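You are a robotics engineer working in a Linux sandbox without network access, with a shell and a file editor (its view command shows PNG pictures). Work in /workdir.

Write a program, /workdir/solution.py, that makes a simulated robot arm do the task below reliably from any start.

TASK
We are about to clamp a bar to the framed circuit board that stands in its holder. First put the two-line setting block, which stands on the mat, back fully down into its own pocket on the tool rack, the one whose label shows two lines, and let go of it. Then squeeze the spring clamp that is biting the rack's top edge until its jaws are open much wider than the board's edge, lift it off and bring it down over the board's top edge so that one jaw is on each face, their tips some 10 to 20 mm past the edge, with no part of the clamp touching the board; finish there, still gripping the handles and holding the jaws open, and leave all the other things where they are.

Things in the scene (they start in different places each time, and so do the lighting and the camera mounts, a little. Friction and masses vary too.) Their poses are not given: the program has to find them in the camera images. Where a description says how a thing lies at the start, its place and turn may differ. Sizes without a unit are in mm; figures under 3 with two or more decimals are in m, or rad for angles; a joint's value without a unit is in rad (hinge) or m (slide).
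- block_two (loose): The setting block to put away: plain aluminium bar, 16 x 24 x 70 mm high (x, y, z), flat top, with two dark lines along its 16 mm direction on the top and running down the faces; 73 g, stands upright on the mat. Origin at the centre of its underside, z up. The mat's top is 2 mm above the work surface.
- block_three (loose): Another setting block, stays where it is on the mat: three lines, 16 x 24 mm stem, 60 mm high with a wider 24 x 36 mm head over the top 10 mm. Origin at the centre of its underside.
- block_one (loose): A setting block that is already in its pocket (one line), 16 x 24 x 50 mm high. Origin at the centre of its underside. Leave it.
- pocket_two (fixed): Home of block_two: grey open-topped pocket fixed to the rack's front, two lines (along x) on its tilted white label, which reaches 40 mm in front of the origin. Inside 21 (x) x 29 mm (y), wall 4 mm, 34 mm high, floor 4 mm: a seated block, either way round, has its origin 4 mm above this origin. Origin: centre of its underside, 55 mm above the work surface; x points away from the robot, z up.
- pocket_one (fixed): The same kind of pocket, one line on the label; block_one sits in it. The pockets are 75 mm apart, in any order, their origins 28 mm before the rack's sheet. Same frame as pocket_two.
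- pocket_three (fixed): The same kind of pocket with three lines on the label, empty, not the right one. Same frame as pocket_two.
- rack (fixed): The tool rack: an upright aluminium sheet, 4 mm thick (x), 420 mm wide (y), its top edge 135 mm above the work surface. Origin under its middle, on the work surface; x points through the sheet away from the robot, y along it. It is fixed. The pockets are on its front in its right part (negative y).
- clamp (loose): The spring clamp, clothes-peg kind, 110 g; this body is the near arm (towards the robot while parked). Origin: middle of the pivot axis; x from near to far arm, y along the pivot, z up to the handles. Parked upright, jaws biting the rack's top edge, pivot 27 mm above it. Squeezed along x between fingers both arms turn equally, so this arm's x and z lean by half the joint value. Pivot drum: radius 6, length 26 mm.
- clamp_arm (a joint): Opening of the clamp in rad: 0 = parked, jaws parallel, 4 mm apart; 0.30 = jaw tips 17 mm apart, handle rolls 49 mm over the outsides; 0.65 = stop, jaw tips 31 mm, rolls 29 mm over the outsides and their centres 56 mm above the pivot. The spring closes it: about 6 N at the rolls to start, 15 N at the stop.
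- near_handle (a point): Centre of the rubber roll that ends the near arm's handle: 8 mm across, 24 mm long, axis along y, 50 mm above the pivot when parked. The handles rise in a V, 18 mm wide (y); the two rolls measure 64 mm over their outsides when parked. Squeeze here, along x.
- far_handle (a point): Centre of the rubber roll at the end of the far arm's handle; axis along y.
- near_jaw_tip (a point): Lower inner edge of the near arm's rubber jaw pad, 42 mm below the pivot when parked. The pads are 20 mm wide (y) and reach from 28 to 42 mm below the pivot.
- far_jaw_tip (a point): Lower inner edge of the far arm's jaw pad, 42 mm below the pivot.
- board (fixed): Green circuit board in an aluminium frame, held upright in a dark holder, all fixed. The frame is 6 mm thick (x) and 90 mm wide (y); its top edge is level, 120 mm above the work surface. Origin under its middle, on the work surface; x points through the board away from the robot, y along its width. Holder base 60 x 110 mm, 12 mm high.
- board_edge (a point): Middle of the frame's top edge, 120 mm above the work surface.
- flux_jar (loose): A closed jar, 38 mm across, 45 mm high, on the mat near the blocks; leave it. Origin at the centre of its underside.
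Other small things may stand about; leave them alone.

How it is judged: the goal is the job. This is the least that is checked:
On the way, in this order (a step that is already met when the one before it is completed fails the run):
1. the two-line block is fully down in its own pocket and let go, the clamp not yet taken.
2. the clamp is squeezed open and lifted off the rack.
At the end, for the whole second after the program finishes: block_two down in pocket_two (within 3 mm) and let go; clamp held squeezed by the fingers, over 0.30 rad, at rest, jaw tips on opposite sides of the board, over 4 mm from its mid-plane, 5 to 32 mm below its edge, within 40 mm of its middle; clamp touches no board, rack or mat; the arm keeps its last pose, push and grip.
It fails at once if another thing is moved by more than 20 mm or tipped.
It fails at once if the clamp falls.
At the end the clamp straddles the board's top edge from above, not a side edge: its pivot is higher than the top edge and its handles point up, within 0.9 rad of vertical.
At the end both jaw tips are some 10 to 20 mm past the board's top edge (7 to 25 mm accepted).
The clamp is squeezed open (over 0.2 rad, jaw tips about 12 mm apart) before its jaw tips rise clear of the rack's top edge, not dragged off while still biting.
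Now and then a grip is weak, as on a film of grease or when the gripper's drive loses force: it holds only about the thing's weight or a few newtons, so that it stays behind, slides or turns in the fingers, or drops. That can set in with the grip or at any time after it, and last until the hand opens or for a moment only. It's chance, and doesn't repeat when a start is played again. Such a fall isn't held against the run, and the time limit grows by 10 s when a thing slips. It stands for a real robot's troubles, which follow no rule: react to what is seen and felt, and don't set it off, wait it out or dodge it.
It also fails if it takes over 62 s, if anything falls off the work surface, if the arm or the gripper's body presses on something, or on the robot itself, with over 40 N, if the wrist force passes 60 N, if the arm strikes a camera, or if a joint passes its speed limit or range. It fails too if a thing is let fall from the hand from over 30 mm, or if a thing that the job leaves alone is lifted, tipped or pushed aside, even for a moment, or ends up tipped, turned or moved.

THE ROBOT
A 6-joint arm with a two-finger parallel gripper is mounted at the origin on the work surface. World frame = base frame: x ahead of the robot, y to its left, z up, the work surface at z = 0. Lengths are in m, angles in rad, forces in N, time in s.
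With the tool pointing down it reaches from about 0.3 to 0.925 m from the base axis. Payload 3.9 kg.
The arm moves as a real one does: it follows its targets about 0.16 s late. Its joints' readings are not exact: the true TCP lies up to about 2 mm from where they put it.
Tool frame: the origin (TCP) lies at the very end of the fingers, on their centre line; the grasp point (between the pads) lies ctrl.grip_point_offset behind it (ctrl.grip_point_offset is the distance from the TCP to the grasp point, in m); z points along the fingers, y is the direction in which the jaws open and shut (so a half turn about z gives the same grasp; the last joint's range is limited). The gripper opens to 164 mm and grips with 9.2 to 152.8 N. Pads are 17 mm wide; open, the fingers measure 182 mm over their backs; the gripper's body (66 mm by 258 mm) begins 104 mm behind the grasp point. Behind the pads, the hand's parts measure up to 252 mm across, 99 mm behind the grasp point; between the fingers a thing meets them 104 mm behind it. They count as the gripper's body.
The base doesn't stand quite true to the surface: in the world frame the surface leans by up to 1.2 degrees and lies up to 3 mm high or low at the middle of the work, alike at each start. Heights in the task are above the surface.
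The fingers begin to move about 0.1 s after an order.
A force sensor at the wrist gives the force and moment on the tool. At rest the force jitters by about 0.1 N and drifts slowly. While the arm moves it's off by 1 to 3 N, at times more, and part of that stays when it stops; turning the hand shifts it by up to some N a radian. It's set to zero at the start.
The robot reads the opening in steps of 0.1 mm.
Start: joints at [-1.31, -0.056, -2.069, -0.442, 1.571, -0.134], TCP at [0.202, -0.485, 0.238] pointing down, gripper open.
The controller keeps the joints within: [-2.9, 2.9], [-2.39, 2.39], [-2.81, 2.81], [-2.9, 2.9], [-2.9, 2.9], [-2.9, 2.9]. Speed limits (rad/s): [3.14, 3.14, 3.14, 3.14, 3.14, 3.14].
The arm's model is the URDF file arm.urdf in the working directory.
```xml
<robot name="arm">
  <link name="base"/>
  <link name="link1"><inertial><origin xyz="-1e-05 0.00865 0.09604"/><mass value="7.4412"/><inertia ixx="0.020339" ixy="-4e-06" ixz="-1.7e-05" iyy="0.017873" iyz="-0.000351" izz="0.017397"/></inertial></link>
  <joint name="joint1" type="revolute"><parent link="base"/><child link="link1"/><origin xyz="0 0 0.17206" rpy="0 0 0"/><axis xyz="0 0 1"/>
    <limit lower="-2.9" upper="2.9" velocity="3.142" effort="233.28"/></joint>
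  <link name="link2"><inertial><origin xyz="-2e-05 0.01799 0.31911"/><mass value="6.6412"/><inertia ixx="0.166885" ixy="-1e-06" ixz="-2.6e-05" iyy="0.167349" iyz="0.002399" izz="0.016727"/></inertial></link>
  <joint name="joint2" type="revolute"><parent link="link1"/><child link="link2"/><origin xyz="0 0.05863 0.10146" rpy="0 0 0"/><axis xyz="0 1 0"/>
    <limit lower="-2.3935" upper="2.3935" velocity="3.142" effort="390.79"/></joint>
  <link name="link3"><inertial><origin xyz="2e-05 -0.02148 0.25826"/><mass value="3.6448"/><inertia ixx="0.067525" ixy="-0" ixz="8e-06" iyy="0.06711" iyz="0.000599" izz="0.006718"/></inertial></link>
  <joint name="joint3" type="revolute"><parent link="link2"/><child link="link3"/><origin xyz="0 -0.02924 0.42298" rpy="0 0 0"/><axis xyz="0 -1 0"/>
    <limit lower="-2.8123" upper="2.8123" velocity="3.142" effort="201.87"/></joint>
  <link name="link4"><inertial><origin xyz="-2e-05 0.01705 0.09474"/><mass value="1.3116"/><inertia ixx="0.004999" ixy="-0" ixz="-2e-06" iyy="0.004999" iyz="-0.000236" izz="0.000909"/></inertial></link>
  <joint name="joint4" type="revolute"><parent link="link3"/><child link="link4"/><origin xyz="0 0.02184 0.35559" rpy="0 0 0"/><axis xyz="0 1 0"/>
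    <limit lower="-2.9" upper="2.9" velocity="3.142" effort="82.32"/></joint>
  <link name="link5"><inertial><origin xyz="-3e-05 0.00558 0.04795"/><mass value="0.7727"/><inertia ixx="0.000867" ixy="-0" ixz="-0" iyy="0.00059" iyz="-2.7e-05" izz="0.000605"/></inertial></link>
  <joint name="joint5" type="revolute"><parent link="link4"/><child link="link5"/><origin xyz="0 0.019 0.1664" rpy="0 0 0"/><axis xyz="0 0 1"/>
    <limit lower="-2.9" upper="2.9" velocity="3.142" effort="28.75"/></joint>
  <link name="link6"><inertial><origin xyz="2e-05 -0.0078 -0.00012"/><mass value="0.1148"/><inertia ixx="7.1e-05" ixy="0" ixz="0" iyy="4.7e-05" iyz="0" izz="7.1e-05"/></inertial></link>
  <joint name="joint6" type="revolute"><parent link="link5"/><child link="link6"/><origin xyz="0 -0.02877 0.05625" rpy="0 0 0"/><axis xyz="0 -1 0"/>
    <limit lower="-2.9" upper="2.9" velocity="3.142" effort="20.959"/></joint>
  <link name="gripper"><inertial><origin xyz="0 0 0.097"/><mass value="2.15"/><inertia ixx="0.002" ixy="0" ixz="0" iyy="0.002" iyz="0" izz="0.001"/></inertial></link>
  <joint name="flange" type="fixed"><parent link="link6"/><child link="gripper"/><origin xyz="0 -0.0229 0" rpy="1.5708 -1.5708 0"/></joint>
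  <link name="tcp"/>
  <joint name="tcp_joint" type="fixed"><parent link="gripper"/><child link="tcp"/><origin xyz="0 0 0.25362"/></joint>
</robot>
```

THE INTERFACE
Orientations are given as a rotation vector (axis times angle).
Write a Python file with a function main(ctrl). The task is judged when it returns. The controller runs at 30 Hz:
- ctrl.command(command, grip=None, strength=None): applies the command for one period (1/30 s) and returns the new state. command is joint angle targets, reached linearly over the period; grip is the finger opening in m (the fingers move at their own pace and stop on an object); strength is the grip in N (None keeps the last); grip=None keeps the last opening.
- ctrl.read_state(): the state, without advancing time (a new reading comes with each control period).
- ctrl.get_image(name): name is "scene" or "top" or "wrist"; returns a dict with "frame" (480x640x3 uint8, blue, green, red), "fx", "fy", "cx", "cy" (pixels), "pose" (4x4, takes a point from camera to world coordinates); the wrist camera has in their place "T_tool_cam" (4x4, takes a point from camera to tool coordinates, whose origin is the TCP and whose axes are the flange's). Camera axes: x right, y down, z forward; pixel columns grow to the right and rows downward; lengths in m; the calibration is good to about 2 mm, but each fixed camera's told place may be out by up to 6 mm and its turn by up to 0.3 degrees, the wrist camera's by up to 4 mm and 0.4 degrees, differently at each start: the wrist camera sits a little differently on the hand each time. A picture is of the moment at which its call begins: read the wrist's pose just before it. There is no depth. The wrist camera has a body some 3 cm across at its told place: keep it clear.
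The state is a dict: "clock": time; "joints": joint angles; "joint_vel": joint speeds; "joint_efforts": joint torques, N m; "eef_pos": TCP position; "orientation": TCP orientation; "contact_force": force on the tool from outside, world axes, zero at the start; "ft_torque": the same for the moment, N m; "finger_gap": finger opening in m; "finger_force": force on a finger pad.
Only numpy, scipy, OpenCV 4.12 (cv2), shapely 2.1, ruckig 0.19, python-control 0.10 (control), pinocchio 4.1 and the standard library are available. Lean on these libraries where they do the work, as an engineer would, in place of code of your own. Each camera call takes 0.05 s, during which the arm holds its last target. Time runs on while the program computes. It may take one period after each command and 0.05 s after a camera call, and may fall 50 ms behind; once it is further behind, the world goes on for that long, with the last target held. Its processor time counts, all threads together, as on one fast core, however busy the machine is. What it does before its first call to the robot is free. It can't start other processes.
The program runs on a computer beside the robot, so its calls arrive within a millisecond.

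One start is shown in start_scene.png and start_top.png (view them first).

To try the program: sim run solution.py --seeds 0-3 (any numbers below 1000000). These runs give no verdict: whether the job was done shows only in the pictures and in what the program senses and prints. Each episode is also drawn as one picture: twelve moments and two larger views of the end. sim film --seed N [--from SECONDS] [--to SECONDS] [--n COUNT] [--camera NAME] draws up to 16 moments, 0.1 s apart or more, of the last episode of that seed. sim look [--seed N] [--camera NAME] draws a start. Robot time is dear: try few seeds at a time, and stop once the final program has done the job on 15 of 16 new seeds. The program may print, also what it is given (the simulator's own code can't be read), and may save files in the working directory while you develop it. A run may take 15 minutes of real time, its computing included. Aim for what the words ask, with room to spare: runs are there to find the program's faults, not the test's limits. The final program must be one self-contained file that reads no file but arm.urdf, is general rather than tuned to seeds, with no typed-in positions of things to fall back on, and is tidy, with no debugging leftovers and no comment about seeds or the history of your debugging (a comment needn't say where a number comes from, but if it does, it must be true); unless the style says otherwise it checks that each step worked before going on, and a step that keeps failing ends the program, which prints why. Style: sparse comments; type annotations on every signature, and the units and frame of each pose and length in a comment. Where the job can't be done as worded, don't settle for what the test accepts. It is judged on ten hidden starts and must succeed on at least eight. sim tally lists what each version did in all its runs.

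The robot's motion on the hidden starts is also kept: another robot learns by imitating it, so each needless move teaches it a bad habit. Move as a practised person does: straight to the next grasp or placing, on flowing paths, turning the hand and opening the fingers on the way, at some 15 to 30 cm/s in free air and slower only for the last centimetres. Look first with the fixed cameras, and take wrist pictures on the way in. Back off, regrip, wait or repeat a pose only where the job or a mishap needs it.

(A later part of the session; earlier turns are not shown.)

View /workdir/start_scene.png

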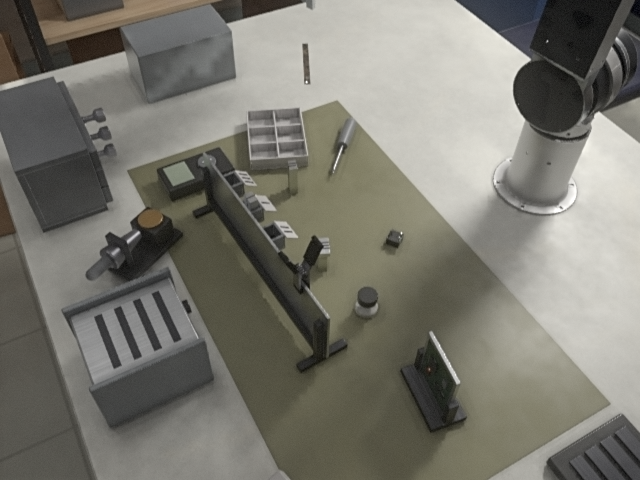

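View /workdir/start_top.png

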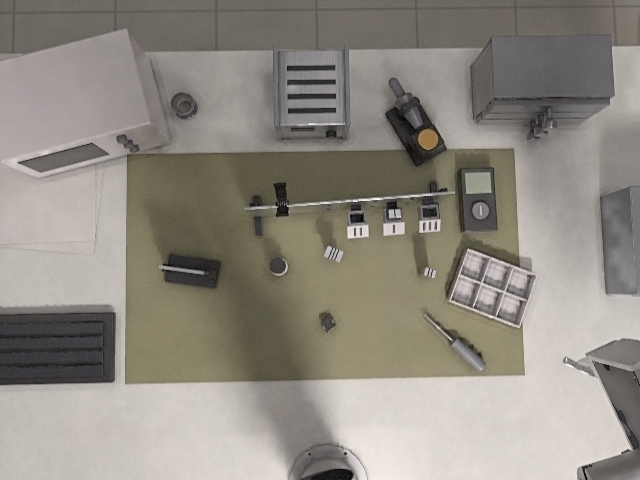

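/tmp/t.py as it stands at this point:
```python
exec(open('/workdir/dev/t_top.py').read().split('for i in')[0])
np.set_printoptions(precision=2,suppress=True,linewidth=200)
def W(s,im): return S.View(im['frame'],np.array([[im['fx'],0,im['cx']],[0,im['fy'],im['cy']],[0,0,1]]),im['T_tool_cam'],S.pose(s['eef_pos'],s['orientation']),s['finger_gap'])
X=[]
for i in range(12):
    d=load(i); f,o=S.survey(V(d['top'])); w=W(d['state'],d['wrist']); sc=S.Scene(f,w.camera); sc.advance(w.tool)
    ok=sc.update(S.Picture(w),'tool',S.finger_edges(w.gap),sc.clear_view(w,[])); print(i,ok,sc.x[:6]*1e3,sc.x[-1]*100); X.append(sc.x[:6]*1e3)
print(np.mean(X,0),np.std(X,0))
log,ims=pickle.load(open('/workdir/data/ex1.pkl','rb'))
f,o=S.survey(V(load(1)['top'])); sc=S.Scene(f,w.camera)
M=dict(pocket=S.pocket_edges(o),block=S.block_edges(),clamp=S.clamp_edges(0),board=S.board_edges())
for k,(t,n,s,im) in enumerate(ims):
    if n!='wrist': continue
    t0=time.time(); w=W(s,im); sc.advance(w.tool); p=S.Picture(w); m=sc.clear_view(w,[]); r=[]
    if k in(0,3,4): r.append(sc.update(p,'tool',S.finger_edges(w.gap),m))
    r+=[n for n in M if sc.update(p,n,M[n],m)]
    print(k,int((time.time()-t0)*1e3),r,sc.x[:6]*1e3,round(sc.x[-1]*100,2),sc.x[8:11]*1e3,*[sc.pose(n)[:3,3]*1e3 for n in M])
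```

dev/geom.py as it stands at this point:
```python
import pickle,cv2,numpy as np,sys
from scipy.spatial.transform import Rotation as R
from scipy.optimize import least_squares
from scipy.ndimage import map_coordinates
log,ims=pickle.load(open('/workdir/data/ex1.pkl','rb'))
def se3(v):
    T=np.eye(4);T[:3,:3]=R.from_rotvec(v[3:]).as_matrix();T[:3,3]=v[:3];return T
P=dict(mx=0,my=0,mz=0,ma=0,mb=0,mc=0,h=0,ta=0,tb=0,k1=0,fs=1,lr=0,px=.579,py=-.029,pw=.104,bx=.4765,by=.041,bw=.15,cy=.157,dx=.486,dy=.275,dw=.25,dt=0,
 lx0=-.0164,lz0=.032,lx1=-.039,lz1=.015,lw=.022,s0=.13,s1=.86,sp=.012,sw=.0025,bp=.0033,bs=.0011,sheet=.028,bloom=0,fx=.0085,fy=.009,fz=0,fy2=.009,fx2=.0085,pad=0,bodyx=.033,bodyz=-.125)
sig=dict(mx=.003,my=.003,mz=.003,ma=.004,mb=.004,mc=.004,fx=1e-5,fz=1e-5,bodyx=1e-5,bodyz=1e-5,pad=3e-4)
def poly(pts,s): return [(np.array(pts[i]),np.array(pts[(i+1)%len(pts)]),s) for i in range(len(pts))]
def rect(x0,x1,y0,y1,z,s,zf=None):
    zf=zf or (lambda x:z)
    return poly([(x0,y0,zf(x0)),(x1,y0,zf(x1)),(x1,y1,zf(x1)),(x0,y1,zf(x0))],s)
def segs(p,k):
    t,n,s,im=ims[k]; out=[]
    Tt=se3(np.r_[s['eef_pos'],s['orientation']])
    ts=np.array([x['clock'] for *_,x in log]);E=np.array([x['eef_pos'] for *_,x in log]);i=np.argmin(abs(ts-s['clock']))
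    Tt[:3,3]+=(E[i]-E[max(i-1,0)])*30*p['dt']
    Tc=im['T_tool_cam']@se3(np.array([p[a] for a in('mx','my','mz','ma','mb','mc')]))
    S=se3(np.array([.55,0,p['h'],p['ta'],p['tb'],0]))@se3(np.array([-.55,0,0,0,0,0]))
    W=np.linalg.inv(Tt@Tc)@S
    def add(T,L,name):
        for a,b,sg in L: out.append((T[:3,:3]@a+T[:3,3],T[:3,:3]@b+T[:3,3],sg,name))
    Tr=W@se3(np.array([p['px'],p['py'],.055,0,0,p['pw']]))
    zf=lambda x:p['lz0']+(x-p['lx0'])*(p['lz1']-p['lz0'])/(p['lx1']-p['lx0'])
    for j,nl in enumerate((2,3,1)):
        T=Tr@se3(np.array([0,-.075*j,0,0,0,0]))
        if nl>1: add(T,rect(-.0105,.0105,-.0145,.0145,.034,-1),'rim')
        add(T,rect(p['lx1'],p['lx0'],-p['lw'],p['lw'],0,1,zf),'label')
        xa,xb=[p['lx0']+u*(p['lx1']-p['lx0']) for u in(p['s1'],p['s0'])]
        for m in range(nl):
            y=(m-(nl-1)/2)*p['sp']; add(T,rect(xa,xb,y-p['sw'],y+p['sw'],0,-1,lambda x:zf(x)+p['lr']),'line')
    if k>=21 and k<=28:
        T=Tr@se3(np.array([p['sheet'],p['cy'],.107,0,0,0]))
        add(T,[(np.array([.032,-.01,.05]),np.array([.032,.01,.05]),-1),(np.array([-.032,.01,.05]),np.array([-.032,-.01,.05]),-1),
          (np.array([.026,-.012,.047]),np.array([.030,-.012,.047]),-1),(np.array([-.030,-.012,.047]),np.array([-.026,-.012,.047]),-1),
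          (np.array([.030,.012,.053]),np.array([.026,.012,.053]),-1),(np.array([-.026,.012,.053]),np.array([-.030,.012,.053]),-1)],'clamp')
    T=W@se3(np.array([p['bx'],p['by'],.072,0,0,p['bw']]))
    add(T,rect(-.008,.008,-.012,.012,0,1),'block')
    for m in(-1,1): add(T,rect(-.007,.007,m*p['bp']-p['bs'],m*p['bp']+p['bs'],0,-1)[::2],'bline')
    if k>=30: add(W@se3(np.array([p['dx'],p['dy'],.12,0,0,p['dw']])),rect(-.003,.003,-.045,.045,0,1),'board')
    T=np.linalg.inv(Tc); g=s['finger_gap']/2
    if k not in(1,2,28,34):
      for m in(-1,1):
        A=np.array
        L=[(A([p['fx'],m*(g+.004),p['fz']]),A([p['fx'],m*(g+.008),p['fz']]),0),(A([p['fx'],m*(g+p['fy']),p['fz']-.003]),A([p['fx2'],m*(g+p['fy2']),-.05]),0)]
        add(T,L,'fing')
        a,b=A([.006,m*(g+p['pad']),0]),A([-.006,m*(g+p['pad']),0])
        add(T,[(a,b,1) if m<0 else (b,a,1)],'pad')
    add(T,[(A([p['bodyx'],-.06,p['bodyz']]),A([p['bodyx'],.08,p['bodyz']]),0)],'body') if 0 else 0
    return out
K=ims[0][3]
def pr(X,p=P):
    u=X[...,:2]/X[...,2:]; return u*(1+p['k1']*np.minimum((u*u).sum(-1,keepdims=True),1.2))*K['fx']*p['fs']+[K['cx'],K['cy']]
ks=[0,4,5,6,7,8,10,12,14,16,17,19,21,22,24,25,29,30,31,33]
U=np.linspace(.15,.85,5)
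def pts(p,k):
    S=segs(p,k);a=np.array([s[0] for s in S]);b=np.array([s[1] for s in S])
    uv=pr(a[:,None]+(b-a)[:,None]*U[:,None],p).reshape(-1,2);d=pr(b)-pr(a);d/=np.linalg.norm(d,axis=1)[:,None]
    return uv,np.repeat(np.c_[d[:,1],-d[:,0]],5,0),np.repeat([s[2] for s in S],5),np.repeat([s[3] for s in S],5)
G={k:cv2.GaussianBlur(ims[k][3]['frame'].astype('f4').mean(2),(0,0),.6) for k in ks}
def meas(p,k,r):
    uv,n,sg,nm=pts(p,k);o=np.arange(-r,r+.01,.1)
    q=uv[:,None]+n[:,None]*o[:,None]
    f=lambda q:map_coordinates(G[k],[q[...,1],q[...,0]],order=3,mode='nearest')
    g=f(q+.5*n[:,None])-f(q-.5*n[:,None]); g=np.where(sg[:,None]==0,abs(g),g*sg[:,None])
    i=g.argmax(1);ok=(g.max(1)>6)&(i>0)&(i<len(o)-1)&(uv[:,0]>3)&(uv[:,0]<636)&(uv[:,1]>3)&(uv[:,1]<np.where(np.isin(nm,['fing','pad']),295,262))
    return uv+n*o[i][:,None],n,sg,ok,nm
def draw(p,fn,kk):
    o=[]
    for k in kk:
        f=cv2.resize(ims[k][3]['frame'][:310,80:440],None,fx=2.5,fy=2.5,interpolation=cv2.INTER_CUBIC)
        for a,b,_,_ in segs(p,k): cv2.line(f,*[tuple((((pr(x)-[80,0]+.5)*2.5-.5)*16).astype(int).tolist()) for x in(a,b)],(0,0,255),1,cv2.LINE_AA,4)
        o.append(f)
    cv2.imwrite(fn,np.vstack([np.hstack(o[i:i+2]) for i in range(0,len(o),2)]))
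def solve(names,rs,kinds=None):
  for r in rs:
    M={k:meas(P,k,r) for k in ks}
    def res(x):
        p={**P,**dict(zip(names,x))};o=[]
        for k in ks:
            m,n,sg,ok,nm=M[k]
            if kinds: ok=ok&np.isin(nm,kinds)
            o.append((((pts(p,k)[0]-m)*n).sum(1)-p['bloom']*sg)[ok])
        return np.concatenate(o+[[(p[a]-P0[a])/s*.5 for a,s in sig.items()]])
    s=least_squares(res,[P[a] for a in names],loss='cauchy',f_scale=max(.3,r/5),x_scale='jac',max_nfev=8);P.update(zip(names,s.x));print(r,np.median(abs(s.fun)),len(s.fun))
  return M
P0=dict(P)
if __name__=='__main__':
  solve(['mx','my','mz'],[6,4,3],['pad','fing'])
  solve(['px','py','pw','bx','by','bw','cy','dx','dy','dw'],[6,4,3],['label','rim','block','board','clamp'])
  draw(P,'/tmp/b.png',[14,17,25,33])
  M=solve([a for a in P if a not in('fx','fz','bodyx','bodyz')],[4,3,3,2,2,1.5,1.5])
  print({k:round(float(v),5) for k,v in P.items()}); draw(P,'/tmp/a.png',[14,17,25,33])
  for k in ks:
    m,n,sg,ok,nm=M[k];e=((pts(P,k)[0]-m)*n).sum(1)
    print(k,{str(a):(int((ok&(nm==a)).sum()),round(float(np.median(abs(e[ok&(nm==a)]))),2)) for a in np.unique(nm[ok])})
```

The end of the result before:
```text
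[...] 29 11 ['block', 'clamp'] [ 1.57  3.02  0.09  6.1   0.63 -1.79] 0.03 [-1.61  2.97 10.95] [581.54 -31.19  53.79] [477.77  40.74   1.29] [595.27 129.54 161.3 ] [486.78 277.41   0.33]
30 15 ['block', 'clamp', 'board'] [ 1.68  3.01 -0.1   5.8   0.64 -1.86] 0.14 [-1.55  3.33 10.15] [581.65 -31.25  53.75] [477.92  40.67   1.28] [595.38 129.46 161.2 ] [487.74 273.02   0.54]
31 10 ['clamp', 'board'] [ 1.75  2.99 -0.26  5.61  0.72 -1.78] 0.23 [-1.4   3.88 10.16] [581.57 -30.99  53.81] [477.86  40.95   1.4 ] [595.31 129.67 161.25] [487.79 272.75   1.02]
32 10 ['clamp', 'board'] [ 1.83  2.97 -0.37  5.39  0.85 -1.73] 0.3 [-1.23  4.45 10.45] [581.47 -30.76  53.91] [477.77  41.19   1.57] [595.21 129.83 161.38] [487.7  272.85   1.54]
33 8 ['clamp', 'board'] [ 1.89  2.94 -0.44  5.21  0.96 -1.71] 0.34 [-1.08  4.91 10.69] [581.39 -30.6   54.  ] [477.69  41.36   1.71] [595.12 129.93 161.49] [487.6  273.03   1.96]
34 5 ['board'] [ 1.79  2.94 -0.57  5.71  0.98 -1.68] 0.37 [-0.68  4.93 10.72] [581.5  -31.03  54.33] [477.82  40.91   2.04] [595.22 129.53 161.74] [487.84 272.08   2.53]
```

```bash
cd /workdir; cat > /tmp/t2.py <<'E'
exec(open('/tmp/t.py').read().split('log,ims')[0].split('X=[]')[0])
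log,ims=pickle.load(open('/workdir/data/ex1.pkl','rb'))
f,o=S.survey(V(load(1)['top'])); w=W(*ims[0][2:]); sc=S.Scene(f,w.camera); sc.x[:6]=np.array([1.6,3.04,0,6.1,.55,-1.6])*1e-3
R=[]
for k in (0,1,19,8,33,16):
    w=W(*ims[k][2:]); sc.tool=w.tool; row=[]
    for side in(-1,1):
        c=sc.project(w.K,'tool',np.array([[0,side*(w.gap/2+.01),-.01]]))[0].astype(int); x0,y0=c[0]-35,258
        im=cv2.resize(w.frame[y0:y0+45,x0:x0+70],None,fx=7,fy=7,interpolation=cv2.INTER_CUBIC)
        for p in sc.project(w.K,'tool',S.finger_edges(w.gap).points): cv2.circle(im,tuple(((p-[x0,y0]+.5)*7).astype(int).tolist()),2,(0,0,255),-1)
        row.append(im)
    R.append(np.hstack(row))
cv2.imwrite('/tmp/a.png',np.vstack([np.hstack(R[i:i+2]) for i in(0,2,4)]))
E
python3 /tmp/t2.py
```

View /tmp/a.png

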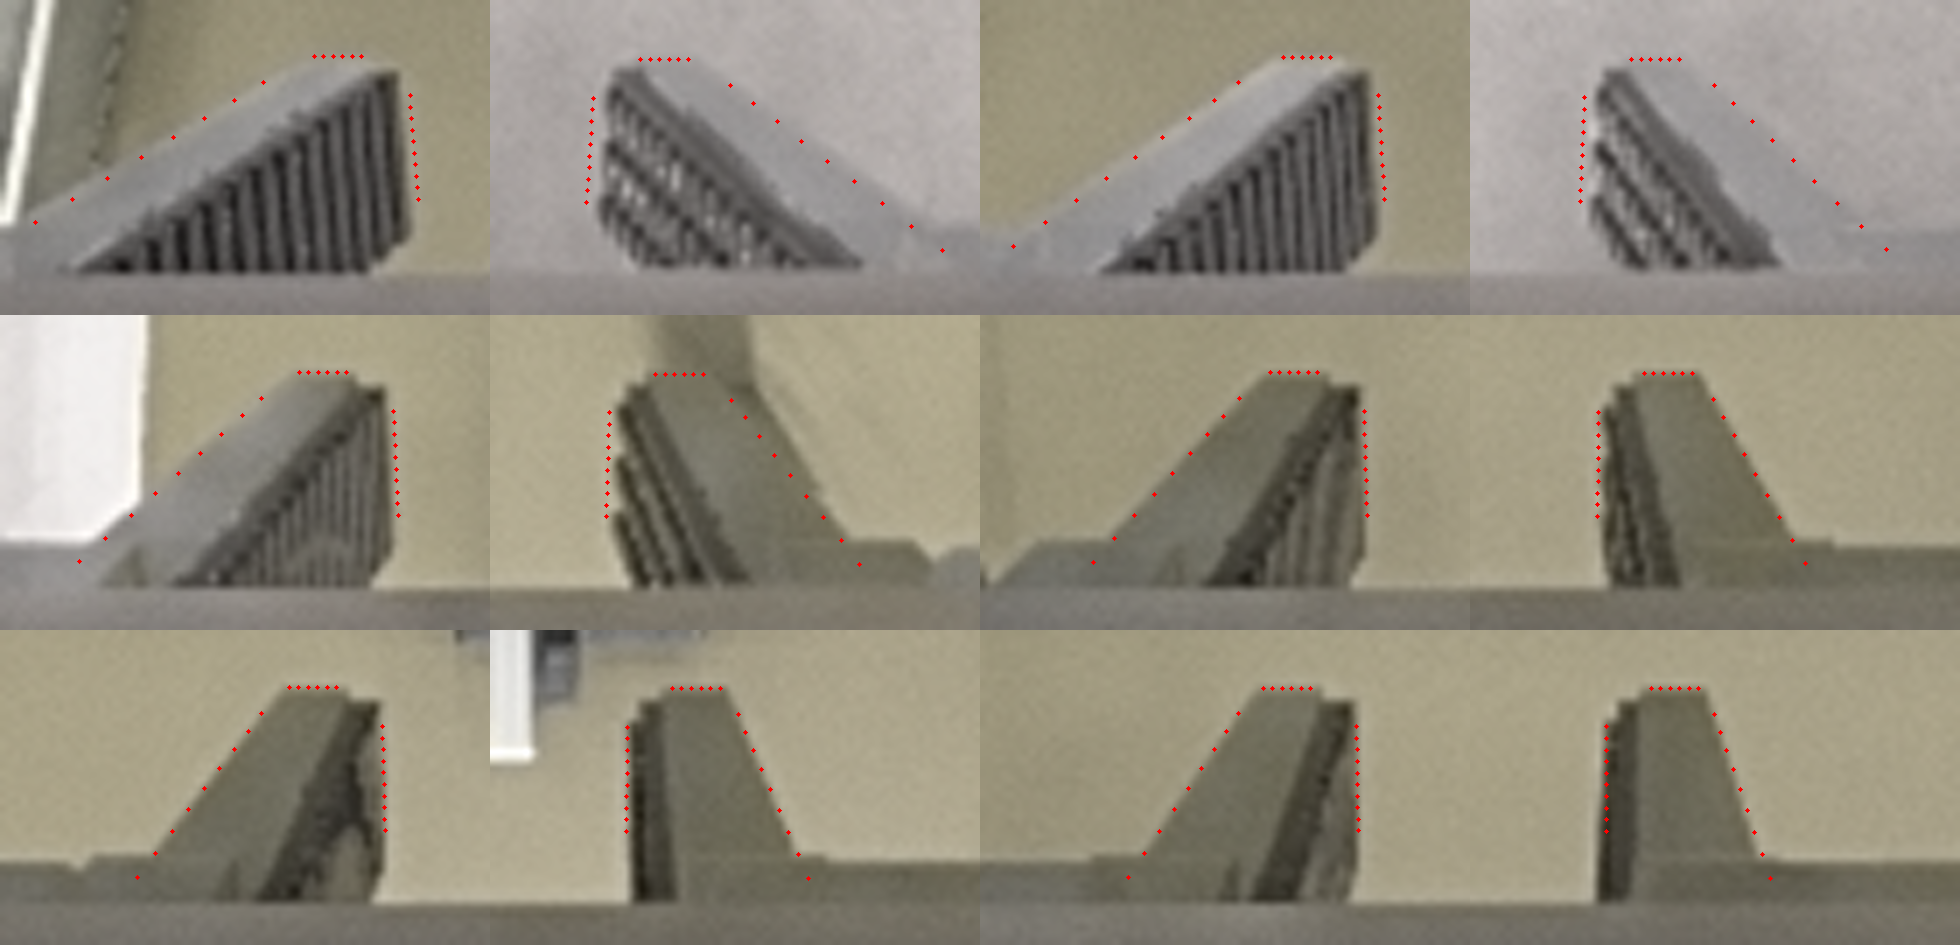

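```bash
cd /workdir; python3 - <<'E'
s=open('dev/geom.py').read()
s=s.replace("k1=0,fs=1,lr=0,px=.579,py=-.029","pz=-.003,u0=0,v0=0,k1=0,fs=1,lr=.0014,px=.5815,py=-.0307").replace("mx=0,my=0,mz=0,ma=0,mb=0,mc=0,h=0,ta=0,tb=0","mx=.003,my=-.0006,mz=0,ma=.008,mb=0,mc=-.001,h=-.002,ta=0.004,tb=0.011")
s=s.replace("bx=.4765,by=.041,bw=.15,cy=.157,dx=.486,dy=.275,dw=.25","bx=.478,by=.041,bw=.21,cy=.1605,dx=.4877,dy=.273,dw=.25").replace("lx0=-.0164,lz0=.032,lx1=-.039,lz1=.015,lw=.022,s0=.13,s1=.86","lx0=-.016,lz0=.030,lx1=-.0392,lz1=.014,lw=.022,s0=.168,s1=.88").replace("sheet=.028","sheet=.030").replace("fy2=.009,fx2=.0085","fy2=.0125,fx2=.0065,cr=.032,cz=0")
s=s.replace("m*(g+p['pad']),0]","m*(g+p['pad']),p['pz']]").replace("pad=3e-4","pad=1e-3,u0=5,v0=5,dx=.01,dy=.01,dw=.1").replace("+[K['cx'],K['cy']]","+[K['cx']+p['u0'],K['cy']+p['v0']]")
s=s.replace("np.array([.032,","np.array([p['cr'],").replace("np.array([-.032,","np.array([-p['cr'],").replace(",'cz'","")
s=s.replace("  solve(['mx','my','mz'],[6,4,3],['pad','fing'])\n","").replace("'bodyx','bodyz')],[4,3,3,2,2,1.5,1.5]","'bodyx','bodyz','cz')],[3,3,2,2,2,1.5,1.5]").replace("[6,4,3]","[4,3]").replace("ks=[0,","ks=[0,0,3,")
open('dev/geom.py','w').write(s)
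E
python3 dev/geom.py 2>&1 | cut -c1-1300
```

```text
4 0.41048577121186436 1375
3 0.4000000000000006 1336
3 0.40000000000000324 3472
3 0.40000000000000324 3472
2 0.3837860147959551 3437
2 0.39967038738857963 3442
2 0.39967038738857963 3442
1.5 0.3996703873885769 3400
1.5 0.3996703873885769 3400
{'mx': 0.003, 'my': -0.0006, 'mz': 2e-05, 'ma': 0.00799, 'mb': -0.0, 'mc': -0.00101, 'h': -0.00198, 'ta': 0.00402, 'tb': 0.01098, 'pz': -0.00297, 'u0': 0.0022, 'v0': -0.0014, 'k1': 0.00024, 'fs': 1.00006, 'lr': 0.00142, 'px': 0.58143, 'py': -0.03009, 'pw': 0.11101, 'bx': 0.4779, 'by': 0.04164, 'bw': 0.21294, 'cy': 0.15926, 'dx': 17897442952.17056, 'dy': -4564684134.30185, 'dw': 0.22468, 'dt': -0.0, 'lx0': -0.016, 'lz0': 0.03002, 'lx1': -0.0392, 'lz1': 0.01402, 'lw': 0.022, 's0': 0.1681, 's1': 0.88006, 'sp': 0.012, 'sw': 0.0025, 'bp': 0.0033, 'bs': 0.0011, 'sheet': 0.03, 'bloom': 0.00033, 'fx': 0.0085, 'fy': 0.00899, 'fz': 0.0, 'fy2': 0.0125, 'fx2': 0.00651, 'cr': 0.032, 'cz': 0.0, 'pad': -0.0, 'bodyx': 0.033, 'bodyz': -0.125}
0 {'fing': (15, 0.6), 'pad': (10, 0.3)}
0 {'fing': (15, 0.6), 'pad': (10, 0.3)}
3 {'fing': (19, 0.6), 'pad': (8, 0.15)}
4 {'fing': (18, 0.6), 'label': (5, 0.9), 'line': (10, 0.85), 'pad': (10, 0.35)}
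5 {'fing': (20, 0.55), 'label': (34, 1.05), 'line': (80, 0.8), 'pad': (10, 0.35), 'rim': (14, 1.0)}
6 {'fing': (17, 0.5), 'label': (60, 0.5), 'line': (120, 0.3), 'pad': (9, 0.3), 'rim': (36, 0.5)}
7 {'bline': (20, 0.2), 'block': (14, 0.5), 'fing': (20, 0.6), 'label': (44, 0.2), 'line': (100, 0.2), 'pad': (10, 0.3), 'rim': (37, 0.2)}
8 {'bline': (20, 0.1), 'block': (19, 0.4), 'fing': (20, 0.6), 'label': (40, 0.2), 'line': (100, 0.3), 'pad': (10, 0.25), 'rim': (36, 0.35)}
10 {'bline': (20, 0.15), 'block': (20, 0.5), 'fing': (20, 0.6), 'label': (40, 0.2), 'line': (100, 0.3), 'pad': (10, 0.3), 'rim': (36, 0.3)}
12 {'bline': (20, 0.15), 'block': (15, 0.7), 'fing': (20, 0.5), 'label': (33, 0.2), 'line': (87, 0.3), 'pad': (10, 0.3), 'rim': (32, 0.2)}
14 {'bline': (20, 0.2), 'block': (12, 0.9), 'fing': (20, 0.5), 'label': (30, 0.2), 'line': (73, 0.2), 'pad': (10, 0.3), 'rim': (25, 0.4)}
16 {'bline': (20, 0.15), 'block': (20, 0.4), 'fing': (20, 0.7), 'label': (40, 0.15), 'line': (100, 0.3), 'pad': (9, 0.5), 'rim': (36, 0.3)}
17 {'fing': (16, 0.85), 'label': (56, 0.7), 'line': (120, 0.3), 'pad': (8, 0.8), 'rim': (36, 0.2)}
19 {'fing': (14, 0.7), 'label': (60, 0.4), 'line': (120, 0.3), 'pad': (10, 0.4), 'rim': (35, 0.1)}
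21 {'bline': (20, 0.25), 'block': (20, 0.2), 'fing': (19, 0.5), 'label': (46, 0.5), 'line': (100, 0.5), 'pad': (10, 0.3), 'rim': (36, 0.45)}
22 {'bline': (20, 0.6), 'block': (19, 0.4), 'clamp': (18, 0.2), 'fing': (15, 0.5), 'label': (28, 0.6), 'line': (60, 0.7), 'pad': (9, 0.4), 'rim': (27, 0.4)}
24 {'bline': (20, 0.6), 'block': (20, 0.4), 'clamp': (24, 0.2), 'fing': (17, 0.5), 'label': (27, 0.7), 'line': (51, 0.7), 'pad': (8, 0.4), 'rim': (20, 0.6)}
25 {'bline': (20, 0.5), 'block': (19, 0.4), 'clamp': (15, 0.2), 'fing': (18, 0.55), 'label': (20, 0.85), 'line': (40, 0.7), 'pad': (9, 0.3), 'rim': (20, 0.35)}
29 {'bline': (20, 1.0), 'block': (19, 0.4), 'fing': (15, 0.5), 'label': (8, 0.5), 'line': (8, 1.1), 'pad': (10, 0.35), 'rim': (5, 1.3)}
30 {'bline': (6, 1.25), 'block': (18, 0.6), 'fing': (20, 0.8), 'pad': (5, 0.5)}
31 {'block': (7, 0.8), 'fing': (20, 0.65), 'pad': (10, 0.3)}
33 {'block': (5, 0.6), 'fing': (20, 0.7), 'pad': (10, 0.3)}
```

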